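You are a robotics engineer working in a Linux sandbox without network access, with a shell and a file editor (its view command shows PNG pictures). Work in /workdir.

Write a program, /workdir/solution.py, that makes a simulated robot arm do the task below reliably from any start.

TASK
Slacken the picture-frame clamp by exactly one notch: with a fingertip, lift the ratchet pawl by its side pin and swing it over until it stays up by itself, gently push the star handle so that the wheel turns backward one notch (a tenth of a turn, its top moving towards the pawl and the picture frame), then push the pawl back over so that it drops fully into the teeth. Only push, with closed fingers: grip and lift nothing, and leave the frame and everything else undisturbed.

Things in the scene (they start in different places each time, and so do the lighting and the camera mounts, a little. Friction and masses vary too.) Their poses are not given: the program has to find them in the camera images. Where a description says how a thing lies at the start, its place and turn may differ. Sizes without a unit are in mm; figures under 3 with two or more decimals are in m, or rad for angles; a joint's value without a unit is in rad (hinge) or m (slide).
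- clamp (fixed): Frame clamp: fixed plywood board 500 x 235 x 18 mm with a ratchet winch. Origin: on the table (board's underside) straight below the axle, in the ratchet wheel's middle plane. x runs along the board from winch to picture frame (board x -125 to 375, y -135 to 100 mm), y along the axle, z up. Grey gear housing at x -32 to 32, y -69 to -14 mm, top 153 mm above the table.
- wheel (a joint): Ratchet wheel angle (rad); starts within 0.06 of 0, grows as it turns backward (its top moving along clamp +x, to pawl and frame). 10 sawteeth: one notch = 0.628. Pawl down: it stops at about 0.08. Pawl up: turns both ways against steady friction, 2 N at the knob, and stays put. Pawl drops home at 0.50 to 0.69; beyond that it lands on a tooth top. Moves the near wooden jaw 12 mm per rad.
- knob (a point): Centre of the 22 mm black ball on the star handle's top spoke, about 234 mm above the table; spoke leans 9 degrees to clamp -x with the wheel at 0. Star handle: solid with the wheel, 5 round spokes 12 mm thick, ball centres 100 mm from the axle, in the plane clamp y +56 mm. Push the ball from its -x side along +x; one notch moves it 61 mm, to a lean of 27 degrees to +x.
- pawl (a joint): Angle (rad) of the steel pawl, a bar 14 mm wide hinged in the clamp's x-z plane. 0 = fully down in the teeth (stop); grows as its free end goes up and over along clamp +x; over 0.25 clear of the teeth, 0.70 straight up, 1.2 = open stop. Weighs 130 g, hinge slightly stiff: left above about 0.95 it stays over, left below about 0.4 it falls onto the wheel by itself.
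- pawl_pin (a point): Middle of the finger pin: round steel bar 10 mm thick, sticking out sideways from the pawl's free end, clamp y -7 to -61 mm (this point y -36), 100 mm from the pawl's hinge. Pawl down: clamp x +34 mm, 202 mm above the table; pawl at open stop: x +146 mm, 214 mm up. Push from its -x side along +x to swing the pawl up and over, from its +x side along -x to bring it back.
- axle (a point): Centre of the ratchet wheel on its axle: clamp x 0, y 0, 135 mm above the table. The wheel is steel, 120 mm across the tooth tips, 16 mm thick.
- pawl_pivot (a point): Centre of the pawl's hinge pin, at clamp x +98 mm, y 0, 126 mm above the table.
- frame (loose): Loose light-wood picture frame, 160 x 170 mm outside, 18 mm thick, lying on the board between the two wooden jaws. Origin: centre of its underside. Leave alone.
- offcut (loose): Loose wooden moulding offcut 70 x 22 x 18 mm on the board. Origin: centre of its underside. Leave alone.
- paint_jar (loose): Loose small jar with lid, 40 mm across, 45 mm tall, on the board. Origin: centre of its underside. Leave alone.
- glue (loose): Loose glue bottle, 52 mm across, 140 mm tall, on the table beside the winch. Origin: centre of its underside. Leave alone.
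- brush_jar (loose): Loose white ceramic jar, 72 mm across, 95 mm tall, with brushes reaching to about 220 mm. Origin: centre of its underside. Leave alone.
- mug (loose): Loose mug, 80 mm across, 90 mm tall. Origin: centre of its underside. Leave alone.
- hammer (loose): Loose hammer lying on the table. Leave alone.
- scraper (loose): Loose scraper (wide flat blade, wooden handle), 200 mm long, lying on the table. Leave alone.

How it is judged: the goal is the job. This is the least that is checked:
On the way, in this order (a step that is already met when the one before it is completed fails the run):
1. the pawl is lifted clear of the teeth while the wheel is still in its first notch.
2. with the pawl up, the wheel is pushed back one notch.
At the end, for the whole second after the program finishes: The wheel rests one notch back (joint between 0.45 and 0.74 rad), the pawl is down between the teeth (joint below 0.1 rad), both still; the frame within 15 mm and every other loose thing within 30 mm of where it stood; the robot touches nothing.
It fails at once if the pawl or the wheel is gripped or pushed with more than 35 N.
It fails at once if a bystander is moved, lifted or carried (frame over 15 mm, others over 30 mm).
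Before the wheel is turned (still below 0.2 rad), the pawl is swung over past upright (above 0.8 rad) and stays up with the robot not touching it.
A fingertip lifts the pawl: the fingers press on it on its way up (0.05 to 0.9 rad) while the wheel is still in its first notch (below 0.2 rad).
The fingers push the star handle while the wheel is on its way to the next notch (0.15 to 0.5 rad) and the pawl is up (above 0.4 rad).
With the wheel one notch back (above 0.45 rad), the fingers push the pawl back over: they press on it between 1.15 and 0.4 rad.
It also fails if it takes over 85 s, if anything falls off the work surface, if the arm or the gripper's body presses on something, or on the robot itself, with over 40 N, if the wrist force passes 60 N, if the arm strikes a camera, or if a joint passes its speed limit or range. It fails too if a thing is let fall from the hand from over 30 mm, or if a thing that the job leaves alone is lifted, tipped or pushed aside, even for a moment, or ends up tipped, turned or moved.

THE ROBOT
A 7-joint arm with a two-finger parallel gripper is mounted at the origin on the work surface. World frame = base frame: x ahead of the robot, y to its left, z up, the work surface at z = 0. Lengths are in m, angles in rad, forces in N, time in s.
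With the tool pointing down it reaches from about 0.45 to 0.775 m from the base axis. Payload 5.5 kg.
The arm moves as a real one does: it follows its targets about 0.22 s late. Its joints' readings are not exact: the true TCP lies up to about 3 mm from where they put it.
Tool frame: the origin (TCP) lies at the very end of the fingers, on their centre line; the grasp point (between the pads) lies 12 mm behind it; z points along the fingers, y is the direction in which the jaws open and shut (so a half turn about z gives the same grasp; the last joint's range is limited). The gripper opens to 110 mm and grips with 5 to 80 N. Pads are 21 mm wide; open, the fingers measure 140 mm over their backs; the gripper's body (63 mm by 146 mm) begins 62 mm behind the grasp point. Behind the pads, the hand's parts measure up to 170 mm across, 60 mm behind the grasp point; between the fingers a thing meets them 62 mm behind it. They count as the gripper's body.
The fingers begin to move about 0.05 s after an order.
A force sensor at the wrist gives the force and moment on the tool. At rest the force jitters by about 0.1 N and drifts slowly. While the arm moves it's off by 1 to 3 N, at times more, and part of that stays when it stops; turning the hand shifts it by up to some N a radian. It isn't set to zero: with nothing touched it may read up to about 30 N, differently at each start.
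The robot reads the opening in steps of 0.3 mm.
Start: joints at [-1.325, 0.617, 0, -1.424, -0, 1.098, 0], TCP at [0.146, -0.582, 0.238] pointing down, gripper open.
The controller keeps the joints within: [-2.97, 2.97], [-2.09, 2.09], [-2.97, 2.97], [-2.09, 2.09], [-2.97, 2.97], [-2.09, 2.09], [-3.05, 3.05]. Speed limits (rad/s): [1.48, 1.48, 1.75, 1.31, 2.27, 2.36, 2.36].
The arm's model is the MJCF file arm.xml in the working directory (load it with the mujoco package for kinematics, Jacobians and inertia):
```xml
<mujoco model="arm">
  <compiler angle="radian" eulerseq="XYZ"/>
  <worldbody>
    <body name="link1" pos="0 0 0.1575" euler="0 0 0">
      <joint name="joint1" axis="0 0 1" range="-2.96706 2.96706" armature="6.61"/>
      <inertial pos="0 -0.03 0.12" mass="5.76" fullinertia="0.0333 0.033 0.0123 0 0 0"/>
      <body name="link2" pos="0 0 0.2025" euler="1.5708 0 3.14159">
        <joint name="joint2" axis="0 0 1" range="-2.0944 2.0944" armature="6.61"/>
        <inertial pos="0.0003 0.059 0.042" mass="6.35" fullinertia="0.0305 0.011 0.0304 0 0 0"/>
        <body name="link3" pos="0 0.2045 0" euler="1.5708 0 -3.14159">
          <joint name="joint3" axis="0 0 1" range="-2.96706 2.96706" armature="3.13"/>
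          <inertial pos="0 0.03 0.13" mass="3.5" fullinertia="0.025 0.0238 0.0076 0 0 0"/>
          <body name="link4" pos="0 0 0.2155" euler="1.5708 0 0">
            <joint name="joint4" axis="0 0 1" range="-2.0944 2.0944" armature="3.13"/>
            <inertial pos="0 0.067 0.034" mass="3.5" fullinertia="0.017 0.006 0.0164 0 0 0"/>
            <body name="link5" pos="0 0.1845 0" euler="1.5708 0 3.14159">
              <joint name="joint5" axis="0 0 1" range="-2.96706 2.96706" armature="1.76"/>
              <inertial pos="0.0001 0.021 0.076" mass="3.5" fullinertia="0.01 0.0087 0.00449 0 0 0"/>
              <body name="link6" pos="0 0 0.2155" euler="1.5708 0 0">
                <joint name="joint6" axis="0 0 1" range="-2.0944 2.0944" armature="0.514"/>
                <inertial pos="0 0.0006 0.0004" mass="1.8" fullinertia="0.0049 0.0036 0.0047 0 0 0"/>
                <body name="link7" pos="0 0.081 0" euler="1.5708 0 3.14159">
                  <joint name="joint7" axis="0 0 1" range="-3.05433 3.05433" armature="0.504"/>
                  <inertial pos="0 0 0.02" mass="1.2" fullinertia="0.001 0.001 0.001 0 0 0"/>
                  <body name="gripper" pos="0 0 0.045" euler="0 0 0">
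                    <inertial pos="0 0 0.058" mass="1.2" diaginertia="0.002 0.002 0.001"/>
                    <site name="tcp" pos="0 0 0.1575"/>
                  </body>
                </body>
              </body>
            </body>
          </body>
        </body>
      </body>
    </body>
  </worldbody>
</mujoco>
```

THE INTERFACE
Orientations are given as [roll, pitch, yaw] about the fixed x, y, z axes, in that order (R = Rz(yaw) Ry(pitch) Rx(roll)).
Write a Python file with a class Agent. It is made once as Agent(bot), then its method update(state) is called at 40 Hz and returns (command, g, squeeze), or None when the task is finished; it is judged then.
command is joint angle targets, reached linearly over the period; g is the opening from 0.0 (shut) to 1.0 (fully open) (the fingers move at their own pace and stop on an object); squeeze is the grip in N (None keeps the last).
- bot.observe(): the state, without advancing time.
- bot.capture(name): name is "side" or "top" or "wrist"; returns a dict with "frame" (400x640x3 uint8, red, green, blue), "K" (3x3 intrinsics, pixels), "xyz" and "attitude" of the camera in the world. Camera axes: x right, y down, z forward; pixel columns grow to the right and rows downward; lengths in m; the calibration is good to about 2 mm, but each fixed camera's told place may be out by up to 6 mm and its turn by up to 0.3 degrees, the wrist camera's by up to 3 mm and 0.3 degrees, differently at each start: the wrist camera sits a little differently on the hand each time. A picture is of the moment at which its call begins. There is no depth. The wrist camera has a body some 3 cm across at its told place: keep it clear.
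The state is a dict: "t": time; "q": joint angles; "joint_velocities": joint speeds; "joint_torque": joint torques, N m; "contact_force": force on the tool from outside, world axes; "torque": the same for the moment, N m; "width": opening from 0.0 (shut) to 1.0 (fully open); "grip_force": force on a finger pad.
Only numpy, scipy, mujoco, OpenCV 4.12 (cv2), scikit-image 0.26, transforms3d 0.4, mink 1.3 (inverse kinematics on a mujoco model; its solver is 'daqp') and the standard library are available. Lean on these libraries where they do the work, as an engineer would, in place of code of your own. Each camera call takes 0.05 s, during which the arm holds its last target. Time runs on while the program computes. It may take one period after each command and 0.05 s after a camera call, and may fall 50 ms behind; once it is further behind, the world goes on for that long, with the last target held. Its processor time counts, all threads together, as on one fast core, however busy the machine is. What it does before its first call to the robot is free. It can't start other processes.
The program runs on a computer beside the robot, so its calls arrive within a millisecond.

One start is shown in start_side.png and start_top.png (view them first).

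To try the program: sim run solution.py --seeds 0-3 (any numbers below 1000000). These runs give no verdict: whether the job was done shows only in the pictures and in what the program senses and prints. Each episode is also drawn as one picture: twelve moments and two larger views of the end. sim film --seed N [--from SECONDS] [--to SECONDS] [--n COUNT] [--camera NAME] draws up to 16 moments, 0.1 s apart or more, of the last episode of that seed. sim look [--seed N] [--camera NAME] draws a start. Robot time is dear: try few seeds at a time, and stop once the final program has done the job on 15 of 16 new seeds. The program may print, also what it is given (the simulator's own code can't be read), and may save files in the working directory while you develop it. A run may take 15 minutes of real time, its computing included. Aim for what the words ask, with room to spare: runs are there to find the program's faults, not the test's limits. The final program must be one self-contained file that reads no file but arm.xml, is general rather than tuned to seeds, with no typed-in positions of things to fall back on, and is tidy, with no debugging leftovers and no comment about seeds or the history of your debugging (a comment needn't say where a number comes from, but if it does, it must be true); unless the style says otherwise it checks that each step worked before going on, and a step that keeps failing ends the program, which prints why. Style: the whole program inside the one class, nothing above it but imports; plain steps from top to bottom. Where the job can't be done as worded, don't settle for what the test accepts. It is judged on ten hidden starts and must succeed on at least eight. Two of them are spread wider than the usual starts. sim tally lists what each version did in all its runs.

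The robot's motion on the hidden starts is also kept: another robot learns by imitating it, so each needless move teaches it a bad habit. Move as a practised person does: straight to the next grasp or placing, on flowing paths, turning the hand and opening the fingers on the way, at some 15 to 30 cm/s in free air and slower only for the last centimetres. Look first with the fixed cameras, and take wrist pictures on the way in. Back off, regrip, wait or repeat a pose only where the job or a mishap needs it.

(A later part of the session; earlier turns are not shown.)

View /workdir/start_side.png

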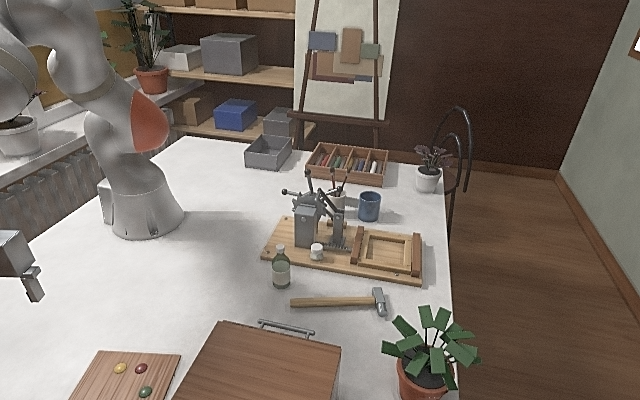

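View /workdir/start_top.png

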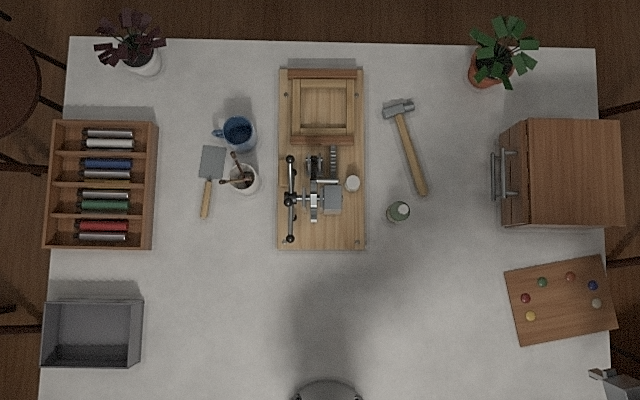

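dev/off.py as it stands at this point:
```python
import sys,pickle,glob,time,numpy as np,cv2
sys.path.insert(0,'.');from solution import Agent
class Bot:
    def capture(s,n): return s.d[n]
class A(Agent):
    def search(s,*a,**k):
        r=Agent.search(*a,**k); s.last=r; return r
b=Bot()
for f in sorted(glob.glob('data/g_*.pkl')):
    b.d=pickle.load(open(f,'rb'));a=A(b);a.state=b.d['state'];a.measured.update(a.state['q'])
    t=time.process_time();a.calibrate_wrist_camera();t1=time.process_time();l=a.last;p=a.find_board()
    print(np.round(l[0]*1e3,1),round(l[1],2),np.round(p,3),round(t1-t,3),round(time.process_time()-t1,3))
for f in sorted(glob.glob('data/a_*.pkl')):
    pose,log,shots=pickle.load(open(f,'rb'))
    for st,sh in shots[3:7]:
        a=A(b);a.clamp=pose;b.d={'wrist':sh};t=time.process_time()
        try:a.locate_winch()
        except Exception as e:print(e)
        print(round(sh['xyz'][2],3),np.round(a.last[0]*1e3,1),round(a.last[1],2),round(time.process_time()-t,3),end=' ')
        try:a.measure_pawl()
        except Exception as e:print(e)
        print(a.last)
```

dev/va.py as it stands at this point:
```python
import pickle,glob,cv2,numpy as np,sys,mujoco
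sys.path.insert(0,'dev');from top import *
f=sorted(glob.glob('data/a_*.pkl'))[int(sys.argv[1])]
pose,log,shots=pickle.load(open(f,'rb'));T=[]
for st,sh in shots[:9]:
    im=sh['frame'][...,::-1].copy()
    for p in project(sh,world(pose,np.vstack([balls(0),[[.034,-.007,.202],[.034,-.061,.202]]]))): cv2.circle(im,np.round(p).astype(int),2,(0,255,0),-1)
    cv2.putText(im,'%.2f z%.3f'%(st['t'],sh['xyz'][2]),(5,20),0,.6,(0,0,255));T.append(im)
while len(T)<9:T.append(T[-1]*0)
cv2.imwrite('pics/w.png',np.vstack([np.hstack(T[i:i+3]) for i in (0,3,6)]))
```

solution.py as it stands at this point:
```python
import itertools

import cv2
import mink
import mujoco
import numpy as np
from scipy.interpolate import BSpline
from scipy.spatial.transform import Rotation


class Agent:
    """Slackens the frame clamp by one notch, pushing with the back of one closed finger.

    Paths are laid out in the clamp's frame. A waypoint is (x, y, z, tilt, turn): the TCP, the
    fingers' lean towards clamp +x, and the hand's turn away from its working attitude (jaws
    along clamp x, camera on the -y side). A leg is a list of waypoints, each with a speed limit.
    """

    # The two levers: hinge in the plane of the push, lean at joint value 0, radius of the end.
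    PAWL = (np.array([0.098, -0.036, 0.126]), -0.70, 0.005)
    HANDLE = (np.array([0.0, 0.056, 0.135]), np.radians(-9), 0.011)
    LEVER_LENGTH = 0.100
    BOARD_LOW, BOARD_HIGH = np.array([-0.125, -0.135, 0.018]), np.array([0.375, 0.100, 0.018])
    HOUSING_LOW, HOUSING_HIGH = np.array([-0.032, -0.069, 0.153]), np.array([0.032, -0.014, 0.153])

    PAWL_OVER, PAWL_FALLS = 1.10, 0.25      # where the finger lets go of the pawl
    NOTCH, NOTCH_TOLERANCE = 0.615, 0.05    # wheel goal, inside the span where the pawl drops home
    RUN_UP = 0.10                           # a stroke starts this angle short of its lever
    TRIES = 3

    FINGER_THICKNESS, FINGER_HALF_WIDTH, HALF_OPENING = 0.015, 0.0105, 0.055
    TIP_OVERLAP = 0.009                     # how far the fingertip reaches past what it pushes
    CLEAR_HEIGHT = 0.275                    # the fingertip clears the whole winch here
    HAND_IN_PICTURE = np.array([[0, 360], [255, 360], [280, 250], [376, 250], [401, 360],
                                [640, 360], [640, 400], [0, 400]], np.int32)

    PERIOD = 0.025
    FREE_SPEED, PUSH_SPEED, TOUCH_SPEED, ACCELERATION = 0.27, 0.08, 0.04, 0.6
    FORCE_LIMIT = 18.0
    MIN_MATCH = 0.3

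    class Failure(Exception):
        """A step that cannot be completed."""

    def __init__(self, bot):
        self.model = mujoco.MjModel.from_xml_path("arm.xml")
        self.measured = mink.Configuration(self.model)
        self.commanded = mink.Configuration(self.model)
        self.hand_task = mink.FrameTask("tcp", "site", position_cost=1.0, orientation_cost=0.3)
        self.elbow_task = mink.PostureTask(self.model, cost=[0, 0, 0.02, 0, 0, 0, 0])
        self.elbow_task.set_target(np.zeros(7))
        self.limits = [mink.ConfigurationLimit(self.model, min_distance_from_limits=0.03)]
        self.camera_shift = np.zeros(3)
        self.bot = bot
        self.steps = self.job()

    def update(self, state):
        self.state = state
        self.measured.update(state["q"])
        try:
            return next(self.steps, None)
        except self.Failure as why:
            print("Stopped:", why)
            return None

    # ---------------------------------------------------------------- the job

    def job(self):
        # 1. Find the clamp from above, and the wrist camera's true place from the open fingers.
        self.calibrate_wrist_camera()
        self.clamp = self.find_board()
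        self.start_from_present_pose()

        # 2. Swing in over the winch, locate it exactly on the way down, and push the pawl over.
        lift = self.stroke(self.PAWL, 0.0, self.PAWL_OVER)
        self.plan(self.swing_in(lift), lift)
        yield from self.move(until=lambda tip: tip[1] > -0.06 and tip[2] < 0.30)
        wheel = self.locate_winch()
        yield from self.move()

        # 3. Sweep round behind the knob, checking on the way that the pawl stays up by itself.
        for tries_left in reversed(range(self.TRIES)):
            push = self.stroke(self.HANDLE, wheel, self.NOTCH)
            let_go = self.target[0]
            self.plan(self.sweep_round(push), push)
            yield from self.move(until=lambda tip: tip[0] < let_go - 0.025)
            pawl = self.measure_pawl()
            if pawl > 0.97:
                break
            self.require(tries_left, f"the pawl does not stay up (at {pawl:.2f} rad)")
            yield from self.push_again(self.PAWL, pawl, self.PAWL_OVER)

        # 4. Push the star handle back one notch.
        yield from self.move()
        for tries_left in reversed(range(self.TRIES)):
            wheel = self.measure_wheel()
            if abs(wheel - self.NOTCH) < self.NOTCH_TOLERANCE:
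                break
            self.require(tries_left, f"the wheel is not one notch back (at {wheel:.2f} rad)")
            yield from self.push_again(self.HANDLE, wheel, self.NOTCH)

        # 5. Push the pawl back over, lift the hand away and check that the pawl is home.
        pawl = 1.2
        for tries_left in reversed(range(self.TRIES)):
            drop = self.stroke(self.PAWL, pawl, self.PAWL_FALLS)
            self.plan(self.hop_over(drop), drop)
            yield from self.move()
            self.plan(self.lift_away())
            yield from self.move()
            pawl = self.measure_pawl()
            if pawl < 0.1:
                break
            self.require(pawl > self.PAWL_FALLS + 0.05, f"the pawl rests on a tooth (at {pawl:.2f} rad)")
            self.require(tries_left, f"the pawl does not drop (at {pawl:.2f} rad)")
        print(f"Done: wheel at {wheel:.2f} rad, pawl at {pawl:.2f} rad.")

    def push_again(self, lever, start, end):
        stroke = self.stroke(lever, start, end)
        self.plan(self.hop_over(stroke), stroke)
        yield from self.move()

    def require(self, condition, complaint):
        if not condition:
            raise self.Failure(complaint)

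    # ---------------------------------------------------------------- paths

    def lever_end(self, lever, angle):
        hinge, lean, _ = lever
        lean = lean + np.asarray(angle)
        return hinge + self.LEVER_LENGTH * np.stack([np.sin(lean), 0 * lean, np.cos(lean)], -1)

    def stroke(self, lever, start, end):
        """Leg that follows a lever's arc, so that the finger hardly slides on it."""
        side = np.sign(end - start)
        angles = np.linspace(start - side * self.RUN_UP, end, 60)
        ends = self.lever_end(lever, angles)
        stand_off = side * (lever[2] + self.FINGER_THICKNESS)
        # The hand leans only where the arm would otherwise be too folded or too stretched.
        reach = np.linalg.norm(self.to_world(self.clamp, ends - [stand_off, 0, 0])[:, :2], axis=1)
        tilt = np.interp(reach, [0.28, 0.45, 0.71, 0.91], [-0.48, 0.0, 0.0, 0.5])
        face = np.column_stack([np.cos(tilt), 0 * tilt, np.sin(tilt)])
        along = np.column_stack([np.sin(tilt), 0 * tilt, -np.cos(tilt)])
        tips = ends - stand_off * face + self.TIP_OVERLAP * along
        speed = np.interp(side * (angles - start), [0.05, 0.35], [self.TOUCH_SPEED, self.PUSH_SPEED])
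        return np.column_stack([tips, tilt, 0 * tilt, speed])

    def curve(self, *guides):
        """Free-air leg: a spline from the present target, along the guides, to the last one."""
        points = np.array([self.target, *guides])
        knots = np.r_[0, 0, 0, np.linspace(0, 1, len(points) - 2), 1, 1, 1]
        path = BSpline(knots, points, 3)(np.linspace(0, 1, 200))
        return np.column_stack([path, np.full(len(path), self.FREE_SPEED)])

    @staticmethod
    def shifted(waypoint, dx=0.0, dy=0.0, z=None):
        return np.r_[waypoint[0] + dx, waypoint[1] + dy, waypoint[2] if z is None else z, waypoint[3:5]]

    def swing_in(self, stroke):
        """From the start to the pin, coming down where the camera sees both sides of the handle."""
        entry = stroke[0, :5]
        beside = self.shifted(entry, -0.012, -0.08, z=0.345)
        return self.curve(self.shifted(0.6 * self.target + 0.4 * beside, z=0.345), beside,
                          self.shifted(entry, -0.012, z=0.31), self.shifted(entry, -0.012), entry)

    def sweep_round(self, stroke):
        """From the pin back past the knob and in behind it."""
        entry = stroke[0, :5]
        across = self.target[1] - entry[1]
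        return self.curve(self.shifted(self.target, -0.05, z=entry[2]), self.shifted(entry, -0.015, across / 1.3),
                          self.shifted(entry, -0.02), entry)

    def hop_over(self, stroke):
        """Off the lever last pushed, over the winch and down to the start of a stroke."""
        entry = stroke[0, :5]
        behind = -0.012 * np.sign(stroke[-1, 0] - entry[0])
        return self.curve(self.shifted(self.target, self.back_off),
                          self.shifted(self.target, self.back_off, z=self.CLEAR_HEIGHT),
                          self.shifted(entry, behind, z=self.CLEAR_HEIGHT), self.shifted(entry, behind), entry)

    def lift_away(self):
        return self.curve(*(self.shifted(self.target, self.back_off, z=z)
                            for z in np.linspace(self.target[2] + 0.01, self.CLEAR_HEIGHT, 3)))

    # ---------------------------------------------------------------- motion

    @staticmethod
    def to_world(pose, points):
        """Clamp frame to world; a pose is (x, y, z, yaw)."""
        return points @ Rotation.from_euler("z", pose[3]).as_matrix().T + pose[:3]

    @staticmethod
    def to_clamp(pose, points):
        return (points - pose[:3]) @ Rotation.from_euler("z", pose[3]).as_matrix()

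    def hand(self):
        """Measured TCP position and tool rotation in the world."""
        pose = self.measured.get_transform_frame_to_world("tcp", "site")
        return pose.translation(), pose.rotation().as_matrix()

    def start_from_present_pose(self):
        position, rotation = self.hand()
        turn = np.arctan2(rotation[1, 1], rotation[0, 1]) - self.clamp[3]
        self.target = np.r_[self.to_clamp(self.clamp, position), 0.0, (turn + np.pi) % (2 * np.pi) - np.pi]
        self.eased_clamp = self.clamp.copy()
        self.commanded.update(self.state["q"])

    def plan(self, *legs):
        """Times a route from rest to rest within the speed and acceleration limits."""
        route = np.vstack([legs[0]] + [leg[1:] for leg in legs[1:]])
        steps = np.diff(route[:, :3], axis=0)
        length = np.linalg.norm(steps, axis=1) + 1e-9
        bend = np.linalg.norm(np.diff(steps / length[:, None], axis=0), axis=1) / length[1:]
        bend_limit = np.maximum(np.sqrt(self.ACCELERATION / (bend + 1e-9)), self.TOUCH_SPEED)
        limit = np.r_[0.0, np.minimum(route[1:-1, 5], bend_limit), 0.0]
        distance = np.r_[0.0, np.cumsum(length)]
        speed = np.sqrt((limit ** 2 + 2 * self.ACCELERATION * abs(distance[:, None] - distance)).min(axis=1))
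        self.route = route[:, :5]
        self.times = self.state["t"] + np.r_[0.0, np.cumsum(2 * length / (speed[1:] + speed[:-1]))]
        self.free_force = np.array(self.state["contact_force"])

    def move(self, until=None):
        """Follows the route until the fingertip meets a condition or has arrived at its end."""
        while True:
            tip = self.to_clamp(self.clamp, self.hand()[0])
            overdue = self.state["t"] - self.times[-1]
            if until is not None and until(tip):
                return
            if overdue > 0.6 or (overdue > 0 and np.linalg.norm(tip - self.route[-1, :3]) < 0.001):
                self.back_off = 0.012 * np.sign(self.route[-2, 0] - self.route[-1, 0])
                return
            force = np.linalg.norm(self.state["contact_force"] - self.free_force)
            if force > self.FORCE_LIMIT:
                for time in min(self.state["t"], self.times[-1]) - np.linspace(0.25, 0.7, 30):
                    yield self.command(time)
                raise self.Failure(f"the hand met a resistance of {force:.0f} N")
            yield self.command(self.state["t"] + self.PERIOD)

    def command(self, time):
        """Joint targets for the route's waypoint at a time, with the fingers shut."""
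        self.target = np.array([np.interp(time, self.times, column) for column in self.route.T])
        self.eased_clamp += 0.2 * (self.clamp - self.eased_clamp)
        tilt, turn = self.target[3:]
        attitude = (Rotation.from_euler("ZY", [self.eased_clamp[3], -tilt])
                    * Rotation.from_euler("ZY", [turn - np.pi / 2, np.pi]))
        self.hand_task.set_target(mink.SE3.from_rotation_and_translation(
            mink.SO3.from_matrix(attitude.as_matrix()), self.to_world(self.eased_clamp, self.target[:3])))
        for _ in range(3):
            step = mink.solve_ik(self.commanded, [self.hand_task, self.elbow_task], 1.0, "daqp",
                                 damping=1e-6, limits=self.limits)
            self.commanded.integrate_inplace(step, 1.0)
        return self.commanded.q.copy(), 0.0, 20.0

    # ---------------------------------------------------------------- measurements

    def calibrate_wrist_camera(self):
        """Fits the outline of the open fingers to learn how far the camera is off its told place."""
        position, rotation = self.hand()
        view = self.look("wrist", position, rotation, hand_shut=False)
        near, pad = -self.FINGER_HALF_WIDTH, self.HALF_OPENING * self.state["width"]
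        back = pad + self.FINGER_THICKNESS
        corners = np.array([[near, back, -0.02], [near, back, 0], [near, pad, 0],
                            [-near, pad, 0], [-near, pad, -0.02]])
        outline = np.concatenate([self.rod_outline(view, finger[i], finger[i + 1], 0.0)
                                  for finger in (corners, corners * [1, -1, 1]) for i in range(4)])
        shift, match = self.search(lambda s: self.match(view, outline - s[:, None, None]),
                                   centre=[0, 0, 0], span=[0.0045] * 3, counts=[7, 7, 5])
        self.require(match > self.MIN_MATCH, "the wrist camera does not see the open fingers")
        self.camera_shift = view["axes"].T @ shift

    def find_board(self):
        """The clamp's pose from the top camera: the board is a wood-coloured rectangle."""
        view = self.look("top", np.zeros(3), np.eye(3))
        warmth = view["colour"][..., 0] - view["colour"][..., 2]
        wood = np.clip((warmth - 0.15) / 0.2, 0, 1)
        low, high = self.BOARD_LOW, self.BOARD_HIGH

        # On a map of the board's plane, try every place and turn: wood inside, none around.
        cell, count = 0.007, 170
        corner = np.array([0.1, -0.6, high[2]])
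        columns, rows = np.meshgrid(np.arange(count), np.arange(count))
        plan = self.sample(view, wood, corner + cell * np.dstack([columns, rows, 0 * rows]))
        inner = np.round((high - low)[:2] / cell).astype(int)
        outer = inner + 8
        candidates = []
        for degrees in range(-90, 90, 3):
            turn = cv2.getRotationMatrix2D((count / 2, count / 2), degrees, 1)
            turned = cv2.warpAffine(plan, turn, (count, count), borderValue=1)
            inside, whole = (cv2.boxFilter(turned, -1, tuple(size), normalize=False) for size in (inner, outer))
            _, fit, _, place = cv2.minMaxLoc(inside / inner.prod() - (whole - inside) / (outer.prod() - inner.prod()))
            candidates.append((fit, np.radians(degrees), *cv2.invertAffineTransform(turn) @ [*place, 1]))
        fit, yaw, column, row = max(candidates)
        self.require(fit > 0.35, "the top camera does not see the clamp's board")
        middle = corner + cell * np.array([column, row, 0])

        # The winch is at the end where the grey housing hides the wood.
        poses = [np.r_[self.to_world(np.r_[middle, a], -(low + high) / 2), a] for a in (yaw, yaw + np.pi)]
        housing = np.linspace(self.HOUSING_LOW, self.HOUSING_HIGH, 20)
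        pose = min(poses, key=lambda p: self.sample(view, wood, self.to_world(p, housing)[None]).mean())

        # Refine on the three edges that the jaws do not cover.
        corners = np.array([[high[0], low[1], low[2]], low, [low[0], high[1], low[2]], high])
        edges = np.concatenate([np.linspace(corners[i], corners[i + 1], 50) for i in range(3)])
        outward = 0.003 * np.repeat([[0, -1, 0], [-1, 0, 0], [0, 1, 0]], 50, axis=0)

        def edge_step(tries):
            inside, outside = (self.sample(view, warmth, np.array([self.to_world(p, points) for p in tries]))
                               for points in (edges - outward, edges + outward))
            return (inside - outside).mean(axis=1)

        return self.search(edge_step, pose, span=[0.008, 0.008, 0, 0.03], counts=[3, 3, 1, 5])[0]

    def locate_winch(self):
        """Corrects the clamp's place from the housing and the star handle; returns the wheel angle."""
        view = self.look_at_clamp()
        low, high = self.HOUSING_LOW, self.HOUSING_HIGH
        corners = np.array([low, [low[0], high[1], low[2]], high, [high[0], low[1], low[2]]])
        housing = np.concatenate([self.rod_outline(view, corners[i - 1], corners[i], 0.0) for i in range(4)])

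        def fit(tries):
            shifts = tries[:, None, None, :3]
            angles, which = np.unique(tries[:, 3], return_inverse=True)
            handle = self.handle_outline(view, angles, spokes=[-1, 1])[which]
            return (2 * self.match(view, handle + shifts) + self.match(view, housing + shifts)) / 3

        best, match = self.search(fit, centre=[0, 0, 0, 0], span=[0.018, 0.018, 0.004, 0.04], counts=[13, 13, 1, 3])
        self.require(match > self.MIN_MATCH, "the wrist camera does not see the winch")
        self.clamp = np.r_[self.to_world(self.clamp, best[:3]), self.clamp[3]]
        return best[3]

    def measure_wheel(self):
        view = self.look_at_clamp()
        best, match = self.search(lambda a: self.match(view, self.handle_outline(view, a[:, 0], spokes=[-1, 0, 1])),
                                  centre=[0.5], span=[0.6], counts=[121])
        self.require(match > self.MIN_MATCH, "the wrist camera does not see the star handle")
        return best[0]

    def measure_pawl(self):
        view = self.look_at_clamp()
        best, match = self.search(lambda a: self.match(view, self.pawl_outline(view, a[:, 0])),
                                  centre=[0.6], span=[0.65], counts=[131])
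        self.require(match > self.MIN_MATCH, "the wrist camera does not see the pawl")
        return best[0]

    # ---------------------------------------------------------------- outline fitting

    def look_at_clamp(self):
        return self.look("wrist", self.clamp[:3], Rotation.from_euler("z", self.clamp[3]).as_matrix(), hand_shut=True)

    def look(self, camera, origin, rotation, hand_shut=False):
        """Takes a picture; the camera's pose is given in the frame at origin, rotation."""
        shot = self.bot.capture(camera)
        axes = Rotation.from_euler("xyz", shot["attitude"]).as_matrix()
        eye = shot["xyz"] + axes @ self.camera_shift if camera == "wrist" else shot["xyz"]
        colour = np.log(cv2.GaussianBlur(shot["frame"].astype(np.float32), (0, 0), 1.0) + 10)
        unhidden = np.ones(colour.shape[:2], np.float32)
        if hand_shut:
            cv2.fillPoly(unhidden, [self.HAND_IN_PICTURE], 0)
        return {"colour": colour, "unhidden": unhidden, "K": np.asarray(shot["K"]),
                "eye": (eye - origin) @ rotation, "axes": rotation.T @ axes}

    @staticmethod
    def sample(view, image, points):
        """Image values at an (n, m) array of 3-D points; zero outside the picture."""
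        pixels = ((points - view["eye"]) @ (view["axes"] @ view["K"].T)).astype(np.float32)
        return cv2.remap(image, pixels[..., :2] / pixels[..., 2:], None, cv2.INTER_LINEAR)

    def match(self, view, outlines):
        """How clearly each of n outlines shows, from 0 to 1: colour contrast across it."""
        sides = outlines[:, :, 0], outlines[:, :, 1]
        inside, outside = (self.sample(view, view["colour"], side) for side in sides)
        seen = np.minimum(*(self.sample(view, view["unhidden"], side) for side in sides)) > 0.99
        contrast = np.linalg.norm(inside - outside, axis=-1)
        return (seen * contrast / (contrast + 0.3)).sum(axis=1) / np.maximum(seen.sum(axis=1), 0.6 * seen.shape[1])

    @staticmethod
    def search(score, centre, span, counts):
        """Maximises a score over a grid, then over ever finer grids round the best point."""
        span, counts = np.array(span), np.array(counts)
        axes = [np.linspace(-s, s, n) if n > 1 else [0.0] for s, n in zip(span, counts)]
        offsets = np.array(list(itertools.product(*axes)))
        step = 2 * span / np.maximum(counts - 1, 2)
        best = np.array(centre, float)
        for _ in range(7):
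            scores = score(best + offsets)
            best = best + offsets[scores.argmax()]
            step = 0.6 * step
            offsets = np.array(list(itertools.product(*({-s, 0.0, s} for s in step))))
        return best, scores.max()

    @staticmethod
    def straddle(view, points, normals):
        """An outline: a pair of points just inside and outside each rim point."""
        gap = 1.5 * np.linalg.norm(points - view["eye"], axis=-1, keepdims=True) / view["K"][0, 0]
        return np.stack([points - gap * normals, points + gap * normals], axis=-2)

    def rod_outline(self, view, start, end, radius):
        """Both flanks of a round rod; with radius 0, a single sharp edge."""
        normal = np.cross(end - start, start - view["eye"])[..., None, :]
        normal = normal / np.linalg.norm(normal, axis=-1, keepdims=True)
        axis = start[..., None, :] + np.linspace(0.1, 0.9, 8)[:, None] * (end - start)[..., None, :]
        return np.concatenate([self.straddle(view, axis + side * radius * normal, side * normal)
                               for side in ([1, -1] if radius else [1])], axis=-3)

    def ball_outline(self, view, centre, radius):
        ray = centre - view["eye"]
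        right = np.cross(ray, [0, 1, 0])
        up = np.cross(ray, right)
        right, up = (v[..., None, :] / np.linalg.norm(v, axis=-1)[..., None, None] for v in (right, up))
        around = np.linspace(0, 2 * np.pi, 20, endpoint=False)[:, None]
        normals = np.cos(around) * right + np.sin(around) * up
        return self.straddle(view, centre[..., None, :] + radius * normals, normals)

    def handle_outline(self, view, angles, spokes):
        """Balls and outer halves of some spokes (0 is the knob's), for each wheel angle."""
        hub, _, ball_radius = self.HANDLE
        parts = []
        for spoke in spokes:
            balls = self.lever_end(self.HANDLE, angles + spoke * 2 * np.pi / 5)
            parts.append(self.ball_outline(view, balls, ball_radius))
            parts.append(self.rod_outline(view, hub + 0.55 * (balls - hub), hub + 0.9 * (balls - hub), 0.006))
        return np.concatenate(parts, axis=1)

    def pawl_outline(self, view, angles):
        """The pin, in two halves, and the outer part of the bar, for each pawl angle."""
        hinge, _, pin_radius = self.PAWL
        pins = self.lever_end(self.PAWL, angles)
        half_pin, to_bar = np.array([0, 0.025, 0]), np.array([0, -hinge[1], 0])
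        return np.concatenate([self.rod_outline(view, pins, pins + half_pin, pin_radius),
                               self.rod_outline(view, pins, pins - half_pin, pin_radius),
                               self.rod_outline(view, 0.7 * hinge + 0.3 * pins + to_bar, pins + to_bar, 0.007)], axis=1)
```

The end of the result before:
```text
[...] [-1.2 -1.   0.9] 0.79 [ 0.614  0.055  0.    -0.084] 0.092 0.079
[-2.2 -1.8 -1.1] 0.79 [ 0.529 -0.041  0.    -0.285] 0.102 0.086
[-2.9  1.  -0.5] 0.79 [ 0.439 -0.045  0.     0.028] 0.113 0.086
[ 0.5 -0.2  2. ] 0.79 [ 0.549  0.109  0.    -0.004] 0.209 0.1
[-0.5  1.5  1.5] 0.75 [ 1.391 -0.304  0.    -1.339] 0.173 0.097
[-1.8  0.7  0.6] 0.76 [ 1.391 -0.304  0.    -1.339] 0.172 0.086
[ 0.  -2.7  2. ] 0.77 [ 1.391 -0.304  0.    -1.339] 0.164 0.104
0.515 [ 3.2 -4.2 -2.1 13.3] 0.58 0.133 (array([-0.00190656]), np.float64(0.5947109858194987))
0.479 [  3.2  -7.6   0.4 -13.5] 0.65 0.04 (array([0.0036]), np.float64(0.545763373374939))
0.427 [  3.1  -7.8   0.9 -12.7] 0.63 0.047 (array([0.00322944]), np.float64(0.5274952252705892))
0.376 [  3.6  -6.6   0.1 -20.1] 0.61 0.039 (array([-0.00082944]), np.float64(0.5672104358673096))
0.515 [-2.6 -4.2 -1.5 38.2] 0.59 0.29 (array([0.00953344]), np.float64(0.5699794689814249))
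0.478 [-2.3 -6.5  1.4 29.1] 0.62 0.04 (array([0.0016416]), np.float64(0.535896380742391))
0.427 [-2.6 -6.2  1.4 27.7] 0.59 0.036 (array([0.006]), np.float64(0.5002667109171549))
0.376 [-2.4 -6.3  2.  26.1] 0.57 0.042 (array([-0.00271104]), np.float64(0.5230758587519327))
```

```bash
cd /workdir; python - <<'E'
s=open('solution.py').read()
s=s.replace("""        # On a map of the board's plane, try every place and turn: wood inside, none around.
""","""        # On a map of the board's plane, try every place and turn: wood inside, none around.
        # What lies outside the picture counts as wood, like the floor that it adjoins.
""")
s=s.replace("plan = self.sample(view, wood, corner","plan = 1 - self.sample(view, 1 - wood, corner")
s=s.replace("""    def __init__(self, bot):
""","""    def __init__(self, bot):
        cv2.setNumThreads(1)
""")
open('solution.py','w').write(s)
E
OMP_NUM_THREADS=1 python dev/off.py | head -16
cat > dev/kin.py <<'E'
# kinematic dry run with a lag model and a box model of the hand
import sys,numpy as np,itertools
sys.path.insert(0,'.');from solution import Agent
from scipy.spatial.transform import Rotation as Rot
LIM=np.array([1.48,1.48,1.75,1.31,2.27,2.36,2.36])
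class A(Agent):
    def calibrate_wrist_camera(s):pass
    def find_board(s):return s.true.copy()
    def locate_winch(s): s.ev.append(('winch',s.state['t'],s.tip()));return s.w0
    def measure_wheel(s): s.ev.append(('wheel',s.state['t'],s.tip()));s.ph=3;return .615
    def measure_pawl(s):
        s.ev.append(('pawl',s.state['t'],s.tip()));s.ph=2 if s.ph<2 else 4;return 1.2 if s.ph==2 else 0
    def tip(s):return np.round(s.to_clamp(s.clamp,s.hand()[0]),3)
def boxd(P,c,h): return np.linalg.norm(np.maximum(abs(P-c)-h,0),axis=1)
def run(pose,w0=0,v=False):
    a=A(None);a.true=np.array(pose);a.ev=[];a.ph=1;a.w0=w0
    q=np.array([-1.325,.617,0,-1.424,0,1.098,0]);x=q.copy();buf=[q]*4;t=0;pk=0;Q=[];tr=[];cl={};pw=0;wh=w0;err=0
    while True:
        c=a.update(dict(t=t,q=q,contact_force=np.zeros(3),width=1))
        if c is None:break
        buf.append(c[0]);u=buf.pop(0);x=x+(u-x)*.55;n=q+(x-q)*.2;pk=np.maximum(pk,abs(n-q)/.025/LIM);q=n;t+=.025;Q.append(q)
        err=max(err,np.linalg.norm(a.commanded.get_transform_frame_to_world('tcp','site').translation()-a.to_world(a.clamp,a.target[:3])))
        p,R=a.hand();tr.append(a.to_clamp(a.clamp,p))
        T=lambda P:(a.to_world(a.clamp,np.atleast_2d(P))-p)@R
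        fing=lambda P:boxd(T(P),[0,0,-.037],[.0105,.015,.037]);body=lambda P:boxd(T(P),[0,0,-.12],[.0315,.085,.048])
        if a.ph==2 and pw<1.15: pw=1.2
        def pin(th): return a.lever_end(a.PAWL,th)+np.outer(np.linspace(-.025,.029,10),[0,1,0])
        while fing(pin(pw)).min()<.005 and -0.1<pw<1.3: pw+=.004 if a.ph==1 else -.004
        if a.ph==3 and pw<.35: pw=0
        while a.ph==2 and fing(a.lever_end(a.HANDLE,wh))[0]<.011 and wh<1: wh+=.002
        B=a.lever_end(a.HANDLE,wh+np.arange(5)*1.2566)
        bar=np.linspace(a.PAWL[0],a.lever_end(a.PAWL,pw),12)*[1,0,1]
        wheel=np.array([[.06*np.sin(k),y,.135+.06*np.cos(k)] for k in np.linspace(-1.5,1.5,20) for y in(-.008,.008)])
        D={'body':min(body(B).min()-.011,body(bar).min()-.012),'bar':fing(bar).min()-.012,'wheel':fing(wheel).min(),'balls':fing(B[1:]).min()-.011}
        if a.ph==1: D['knob1']=fing(B[:1])[0]-.011
        if a.ph==2 and tr[-1][1]<.052: D['knob2']=fing(B[:1])[0]-.011
        if a.ph==3 and tr[-1][1]>-.033 : D['pin3']=fing(pin(pw)).min()-.005
        if a.ph==3 and tr[-1][0]>.1 and tr[-1][2]>.225 and pw>1.19: D['pin3b']=fing(pin(pw)).min()-.005
        if a.ph==3 and tr[-1][2]>.228: D['knob3']=fing(B[:1])[0]-.011
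        for k in D: cl[k]=min(cl.get(k,1),D[k])
    Q=np.array(Q)
    print(pose,'T%.1f spd'%t,np.round(pk.max(),2),pk.argmax()+1,'q4',np.round([Q[:,3].min(),Q[:,3].max()],2),'q6 %.2f q7 %.2f'%(abs(Q[:,5]).max(),abs(Q[:,6]).max()),'err %.1f wh %.3f'%(err*1e3,wh),{k:round(v*1e3) for k,v in cl.items()})
    if v:
        print(a.ev);import cv2;tr=np.array(tr);im=np.full((900,1000,3),255,np.uint8)
        for p in tr:
            cv2.circle(im,(int(500+p[0]*2000),int(200-p[1]*2000)),2,(0,0,255),-1);cv2.circle(im,(int(500+p[0]*2000),int(1240-p[2]*2000)),2,(255,0,0),-1)
        cv2.imwrite('pics/w.png',im)
run([.54,0,0,0.],v=True)
for p in ([.39,0,0,0],[.39,-.1,0,.55],[.39,.1,0,-.55],[.40,.18,0,.55],[.67,0,0,0],[.67,-.18,0,-.55],[.67,.18,0,.55],[.66,.18,0,-.6]):
    run(p,w0=-.06)
E
python dev/kin.py | grep -v Done
```

View /workdir/pics/w.png

```text
[-1.6 -1.9  0.6] 0.74 [0.509 0.115 0.    0.267] 0.013 0.046
[-2.1  1.   1.2] 0.78 [ 0.55  -0.075 -0.    -0.434] 0.021 0.042
[-0.2  0.2  1.6] 0.78 [0.526 0.    0.    0.113] 0.012 0.049
[-2.7  0.5 -0.1] 0.78 [ 0.576 -0.067  0.    -0.08 ] 0.013 0.093
[ 1.6  0.7 -1.1] 0.76 [0.47  0.008 0.    0.044] 0.238 0.143
[ 0.1  0.2 -2.1] 0.76 [ 0.467  0.008  0.    -0.385] 0.225 0.138
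[-0.6  1.   2.2] 0.77 [ 0.584 -0.004  0.    -0.489] 0.217 0.143
[-0.5 -0.6  1. ] 0.79 [0.525 0.147 0.    0.074] 0.187 0.11
[-0.4  1.3  1. ] 0.76 [ 0.611 -0.057  0.    -0.134] 0.161 0.141
[-1.2 -1.   0.9] 0.79 [ 0.614  0.055  0.    -0.084] 0.145 0.121
[-2.2 -1.8 -1.1] 0.79 [ 0.529 -0.041  0.    -0.285] 0.16 0.106
[-2.9  1.  -0.5] 0.79 [ 0.439 -0.045  0.     0.028] 0.156 0.108
[ 0.5 -0.2  2. ] 0.79 [ 0.549  0.109  0.    -0.004] 0.15 0.105
[-0.5  1.5  1.5] 0.75 [-0.041  0.547  0.    -1.268] 0.147 0.119
[-1.8  0.7  0.6] 0.76 [-0.055  0.552  0.    -1.264] 0.156 0.109
[ 0.  -2.7  2. ] 0.77 [-0.052  0.548  0.    -1.289] 0.149 0.107
[0.54, 0, 0, 0.0] T13.3 spd 0.7 4 q4 [-1.82 -0.95] q6 1.29 q7 1.68 err 0.0 wh 0.604 {'body': 49, 'bar': 14, 'wheel': 18, 'balls': 62, 'knob1': 71, 'knob2': 13, 'pin3': 13, 'knob3': 5, 'pin3b': 15}
[('winch', 3.049999999999993, array([-0.007, -0.058,  0.296])), ('pawl', 6.200000000000021, array([ 0.091, -0.035,  0.215])), ('wheel', 8.650000000000055, array([0.017, 0.056, 0.216])), ('pawl', 13.275000000000121, array([ 0.086, -0.036,  0.274]))]
[0.39, 0, 0, 0] T13.1 spd 0.45 1 q4 [-2.03 -1.42] q6 1.29 q7 1.69 err 0.0 wh 0.606 {'body': 44, 'bar': 14, 'wheel': 18, 'balls': 62, 'knob1': 72, 'knob2': 12, 'pin3': 13, 'knob3': 6, 'pin3b': 15}
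[0.39, -0.1, 0, 0.55] T12.9 spd 0.46 4 q4 [-2.06 -1.42] q6 1.22 q7 1.07 err 3.9 wh 0.606 {'body': 45, 'bar': 14, 'wheel': 18, 'balls': 63, 'knob1': 72, 'knob2': 10, 'pin3': 14, 'knob3': 6, 'pin3b': 15}
[0.39, 0.1, 0, -0.55] T13.5 spd 0.5 1 q4 [-2.06 -1.42] q6 1.31 q7 2.44 err 2.6 wh 0.606 {'body': 47, 'bar': 14, 'wheel': 18, 'balls': 61, 'knob1': 72, 'knob2': 14, 'pin3': 13, 'knob3': 5, 'pin3b': 15}
[0.4, 0.18, 0, 0.55] T13.8 spd 0.59 4 q4 [-1.99 -1.37] q6 1.17 q7 1.57 err 0.0 wh 0.604 {'body': 46, 'bar': 14, 'wheel': 18, 'balls': 62, 'knob1': 72, 'knob2': 12, 'pin3': 13, 'knob3': 5, 'pin3b': 15}
[0.67, 0, 0, 0] T13.7 spd 0.6 4 q4 [-1.57 -0.69] q6 1.37 q7 1.66 err 0.0 wh 0.604 {'body': 47, 'bar': 13, 'wheel': 18, 'balls': 62, 'knob1': 71, 'knob2': 13, 'pin3': 16, 'knob3': 5, 'pin3b': 16}
[0.67, -0.18, 0, -0.55] T13.2 spd 0.54 4 q4 [-1.47 -0.65] q6 1.38 q7 1.96 err 0.0 wh 0.604 {'body': 47, 'bar': 13, 'wheel': 18, 'balls': 62, 'knob1': 71, 'knob2': 13, 'pin3': 16, 'knob3': 4, 'pin3b': 16}
[0.67, 0.18, 0, 0.55] T14.3 spd 0.57 4 q4 [-1.68 -0.6 ] q6 1.45 q7 1.37 err 0.0 wh 0.606 {'body': 46, 'bar': 13, 'wheel': 18, 'balls': 61, 'knob1': 72, 'knob2': 13, 'pin3': 16, 'knob3': 5, 'pin3b': 16}
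[0.66, 0.18, 0, -0.6] T14.2 spd 0.43 4 q4 [-1.8  -0.73] q6 1.40 q7 2.55 err 0.0 wh 0.604 {'body': 48, 'bar': 14, 'wheel': 17, 'balls': 62, 'knob1': 71, 'knob2': 14, 'pin3': 15, 'knob3': 4, 'pin3b': 15}
```

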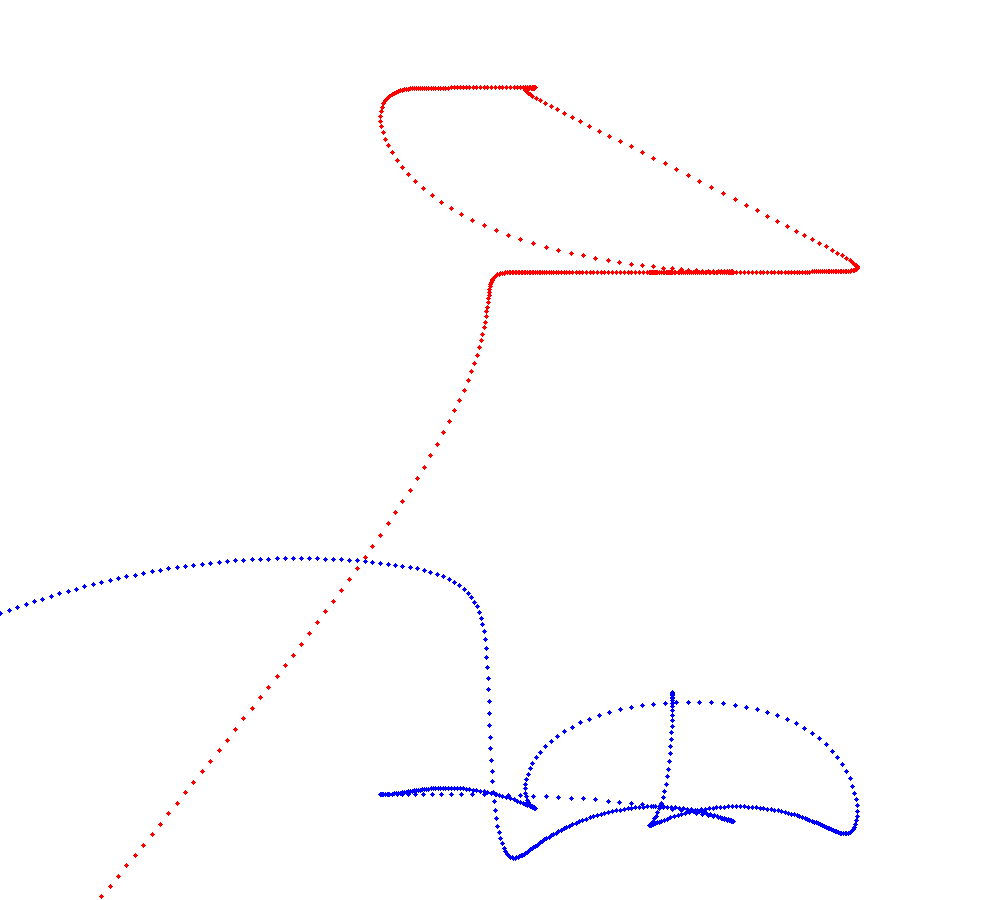

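```bash
cd /workdir; python - <<'E'
s=open('solution.py').read()
s=s.replace("""        # On a map of the board's plane, try every place and turn: wood inside, none around.
        # What lies outside the picture counts as wood, like the floor that it adjoins.
""","""        # On a map of the board's plane, try every turn and every place within the arm's reach:
        # wood inside, none around.
""")
s=s.replace("plan = 1 - self.sample(view, 1 - wood, corner","plan = self.sample(view, wood, corner")
s=s.replace("""        inner = np.round(""","""        reachable = (cell * np.hypot(columns - count / 2, rows - count / 2) < 0.33).astype(np.uint8)
        inner = np.round(""")
s=s.replace("""            _, fit, _, place = cv2.minMaxLoc(inside / inner.prod() - (whole - inside) / (outer.prod() - inner.prod()))
""","""            contrast = inside / inner.prod() - (whole - inside) / (outer.prod() - inner.prod())
            _, fit, _, place = cv2.minMaxLoc(contrast, reachable)
""")
s=s.replace("self.back_off = 0.012","self.back_off = 0.015")
s=s.replace("self.times = self.state[\"t\"] + np.r_","self.times = np.r_")
s=s.replace("""        self.free_force = np""","""        self.clock = 0.0
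        self.free_force = np""")
s=s.replace("""overdue = self.state["t"] - self.times[-1]""","overdue = self.clock - self.times[-1]")
s=s.replace("""min(self.state["t"], self.times[-1])""","min(self.clock, self.times[-1])")
s=s.replace("""            yield self.command(self.state["t"] + self.PERIOD)
""","""            sent = self.state["t"]
            yield self.command(self.clock + self.PERIOD)
            # Make up for the time a picture takes, but never leap far along the route.
            self.clock += min(self.state["t"] - sent, 3 * self.PERIOD)
""")
open('solution.py','w').write(s)
E
OMP_NUM_THREADS=1 python dev/off.py | sed -n 13,16p
cat > dev/wrap.txt <<'E'

import pickle, time as _time
_Base = Agent
class Agent(_Base):
    def __init__(s, bot):
        s.log=[]; s.fits=[]; super().__init__(bot)
    def look(s, camera, *a, **k):
        real=s.bot
        class B:
            def capture(_, n):
                s.shot=real.capture(n); return s.shot
        s.bot=B(); v=super().look(camera,*a,**k); s.bot=real
        s.fits.append(dict(shot=s.shot,eye=v['eye'],axes=v['axes'],t=s.state['t'],clamp=getattr(s,'clamp',None),shift=s.camera_shift)); return v
    def search(s,*a,**k):
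        r=_Base.search(*a,**k); s.fits[-1]['r']=r
        print('%.2f'%s.state['t'],np.round(r[0],4),'%.2f'%r[1],end=' | '); return r
    def update(s, st):
        c=super().update(st)
        s.log.append((st,None if c is None else c[0],getattr(s,'free_force',None)))
        if c is None: pickle.dump((s.clamp,s.log,s.fits),open('/workdir/data/r_%d.pkl'%_time.time_ns(),'wb'))
        return c
E
cat solution.py dev/wrap.txt > dev/logged.py; sim run dev/logged.py --seeds 0-1
```

```text
[ 0.5 -0.2  2. ] 0.79 [ 0.549  0.109  0.    -0.004] 0.161 0.091
[-0.5  1.5  1.5] 0.75 [ 0.609  0.121  0.    -0.461] 0.123 0.101
[-1.8  0.7  0.6] 0.76 [ 0.487 -0.019 -0.     0.423] 0.112 0.086
[ 0.  -2.7  2. ] 0.77 [ 0.62  -0.015  0.    -0.323] 0.1 0.091
seed 0: ran (14.58 s, 0.23 s of it while the program computed)
  peaks (forces smoothed over 0.04 s; joint_speed as a share of its limit): {'wrist_N': 3.85, 'joint_speed': 0.64}
  printed:
    0.00 [-0.0021  0.001   0.0013] 0.78 | 0.00 [ 0.5494 -0.0746 -0.     -0.4339] 0.10 | 2.98 [-0.002  -0.007  -0.0001  0.0289] 0.59 | 6.21 [1.1976] 0.65 | 8.61 [0.5872] 0.57 | 13.23 [0.1178] 0.53 | Stopped: the pawl rests on a tooth (at 0.12 rad)
seed 1: ran (15.26 s, 0.26 s of it while the program computed)
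  peaks (forces smoothed over 0.04 s; joint_speed as a share of its limit): {'wrist_N': 6.45, 'joint_speed': 0.7}
  printed:
    0.00 [-0.0016 -0.0019  0.0006] 0.74 | 0.00 [0.5086 0.1149 0.     0.2671] 0.11 | 3.58 [ 0.0011 -0.009  -0.0018 -0.0125] 0.63 | 6.81 [1.2084] 0.58 | 9.28 [0.5864] 0.66 | 13.91 [0.0014] 0.56 | Done: wheel at 0.59 rad, pawl at 0.00 rad.
seed 0 drawn, picture: /workdir/pics/film_20_0.png
seed 1 drawn, picture: /workdir/pics/film_20_1.png
2 run
```

```bash
cd /workdir; cat > dev/vr.py <<'E'
import pickle,glob,cv2,numpy as np,sys
sys.path.insert(0,'.');from solution import Agent
a=Agent(None);rows=[]
fs=sorted(glob.glob('data/r_*.pkl'))
for i in sys.argv[1:]:
    clamp,log,fits=pickle.load(open(fs[int(i)],'rb'));T=[]
    for k,f in enumerate(fits[2:]):
        v=dict(eye=f['eye'],axes=f['axes'],K=np.array(f['shot']['K']));r=f['r'][0];im=f['shot']['frame'][...,::-1].copy()
        if len(r)==4:o=a.handle_outline(v,r[3:],[-1,1])+r[:3]
        elif f['eye'][1]>-.06:o=a.handle_outline(v,r,[-1,0,1])
        else:o=a.pawl_outline(v,r)
        p=(o[0].mean(1)-v['eye'])@v['axes']@v['K'].T;p=p[:,:2]/p[:,2:]
        for q in p: cv2.circle(im,np.round(q).astype(int),1,(0,255,0),-1)
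        cv2.putText(im,'%s %.3f %.2f'%(i,r[-1],f['r'][1]),(5,20),0,.6,(0,0,255));T.append(im)
    while len(T)<4:T.append(im*0)
    rows.append(np.vstack(T[:4]))
cv2.imwrite('pics/w.png',np.hstack(rows))
E
python dev/vr.py -2 -1
```

View /workdir/pics/w.png

View /workdir/pics/film_20_0.png

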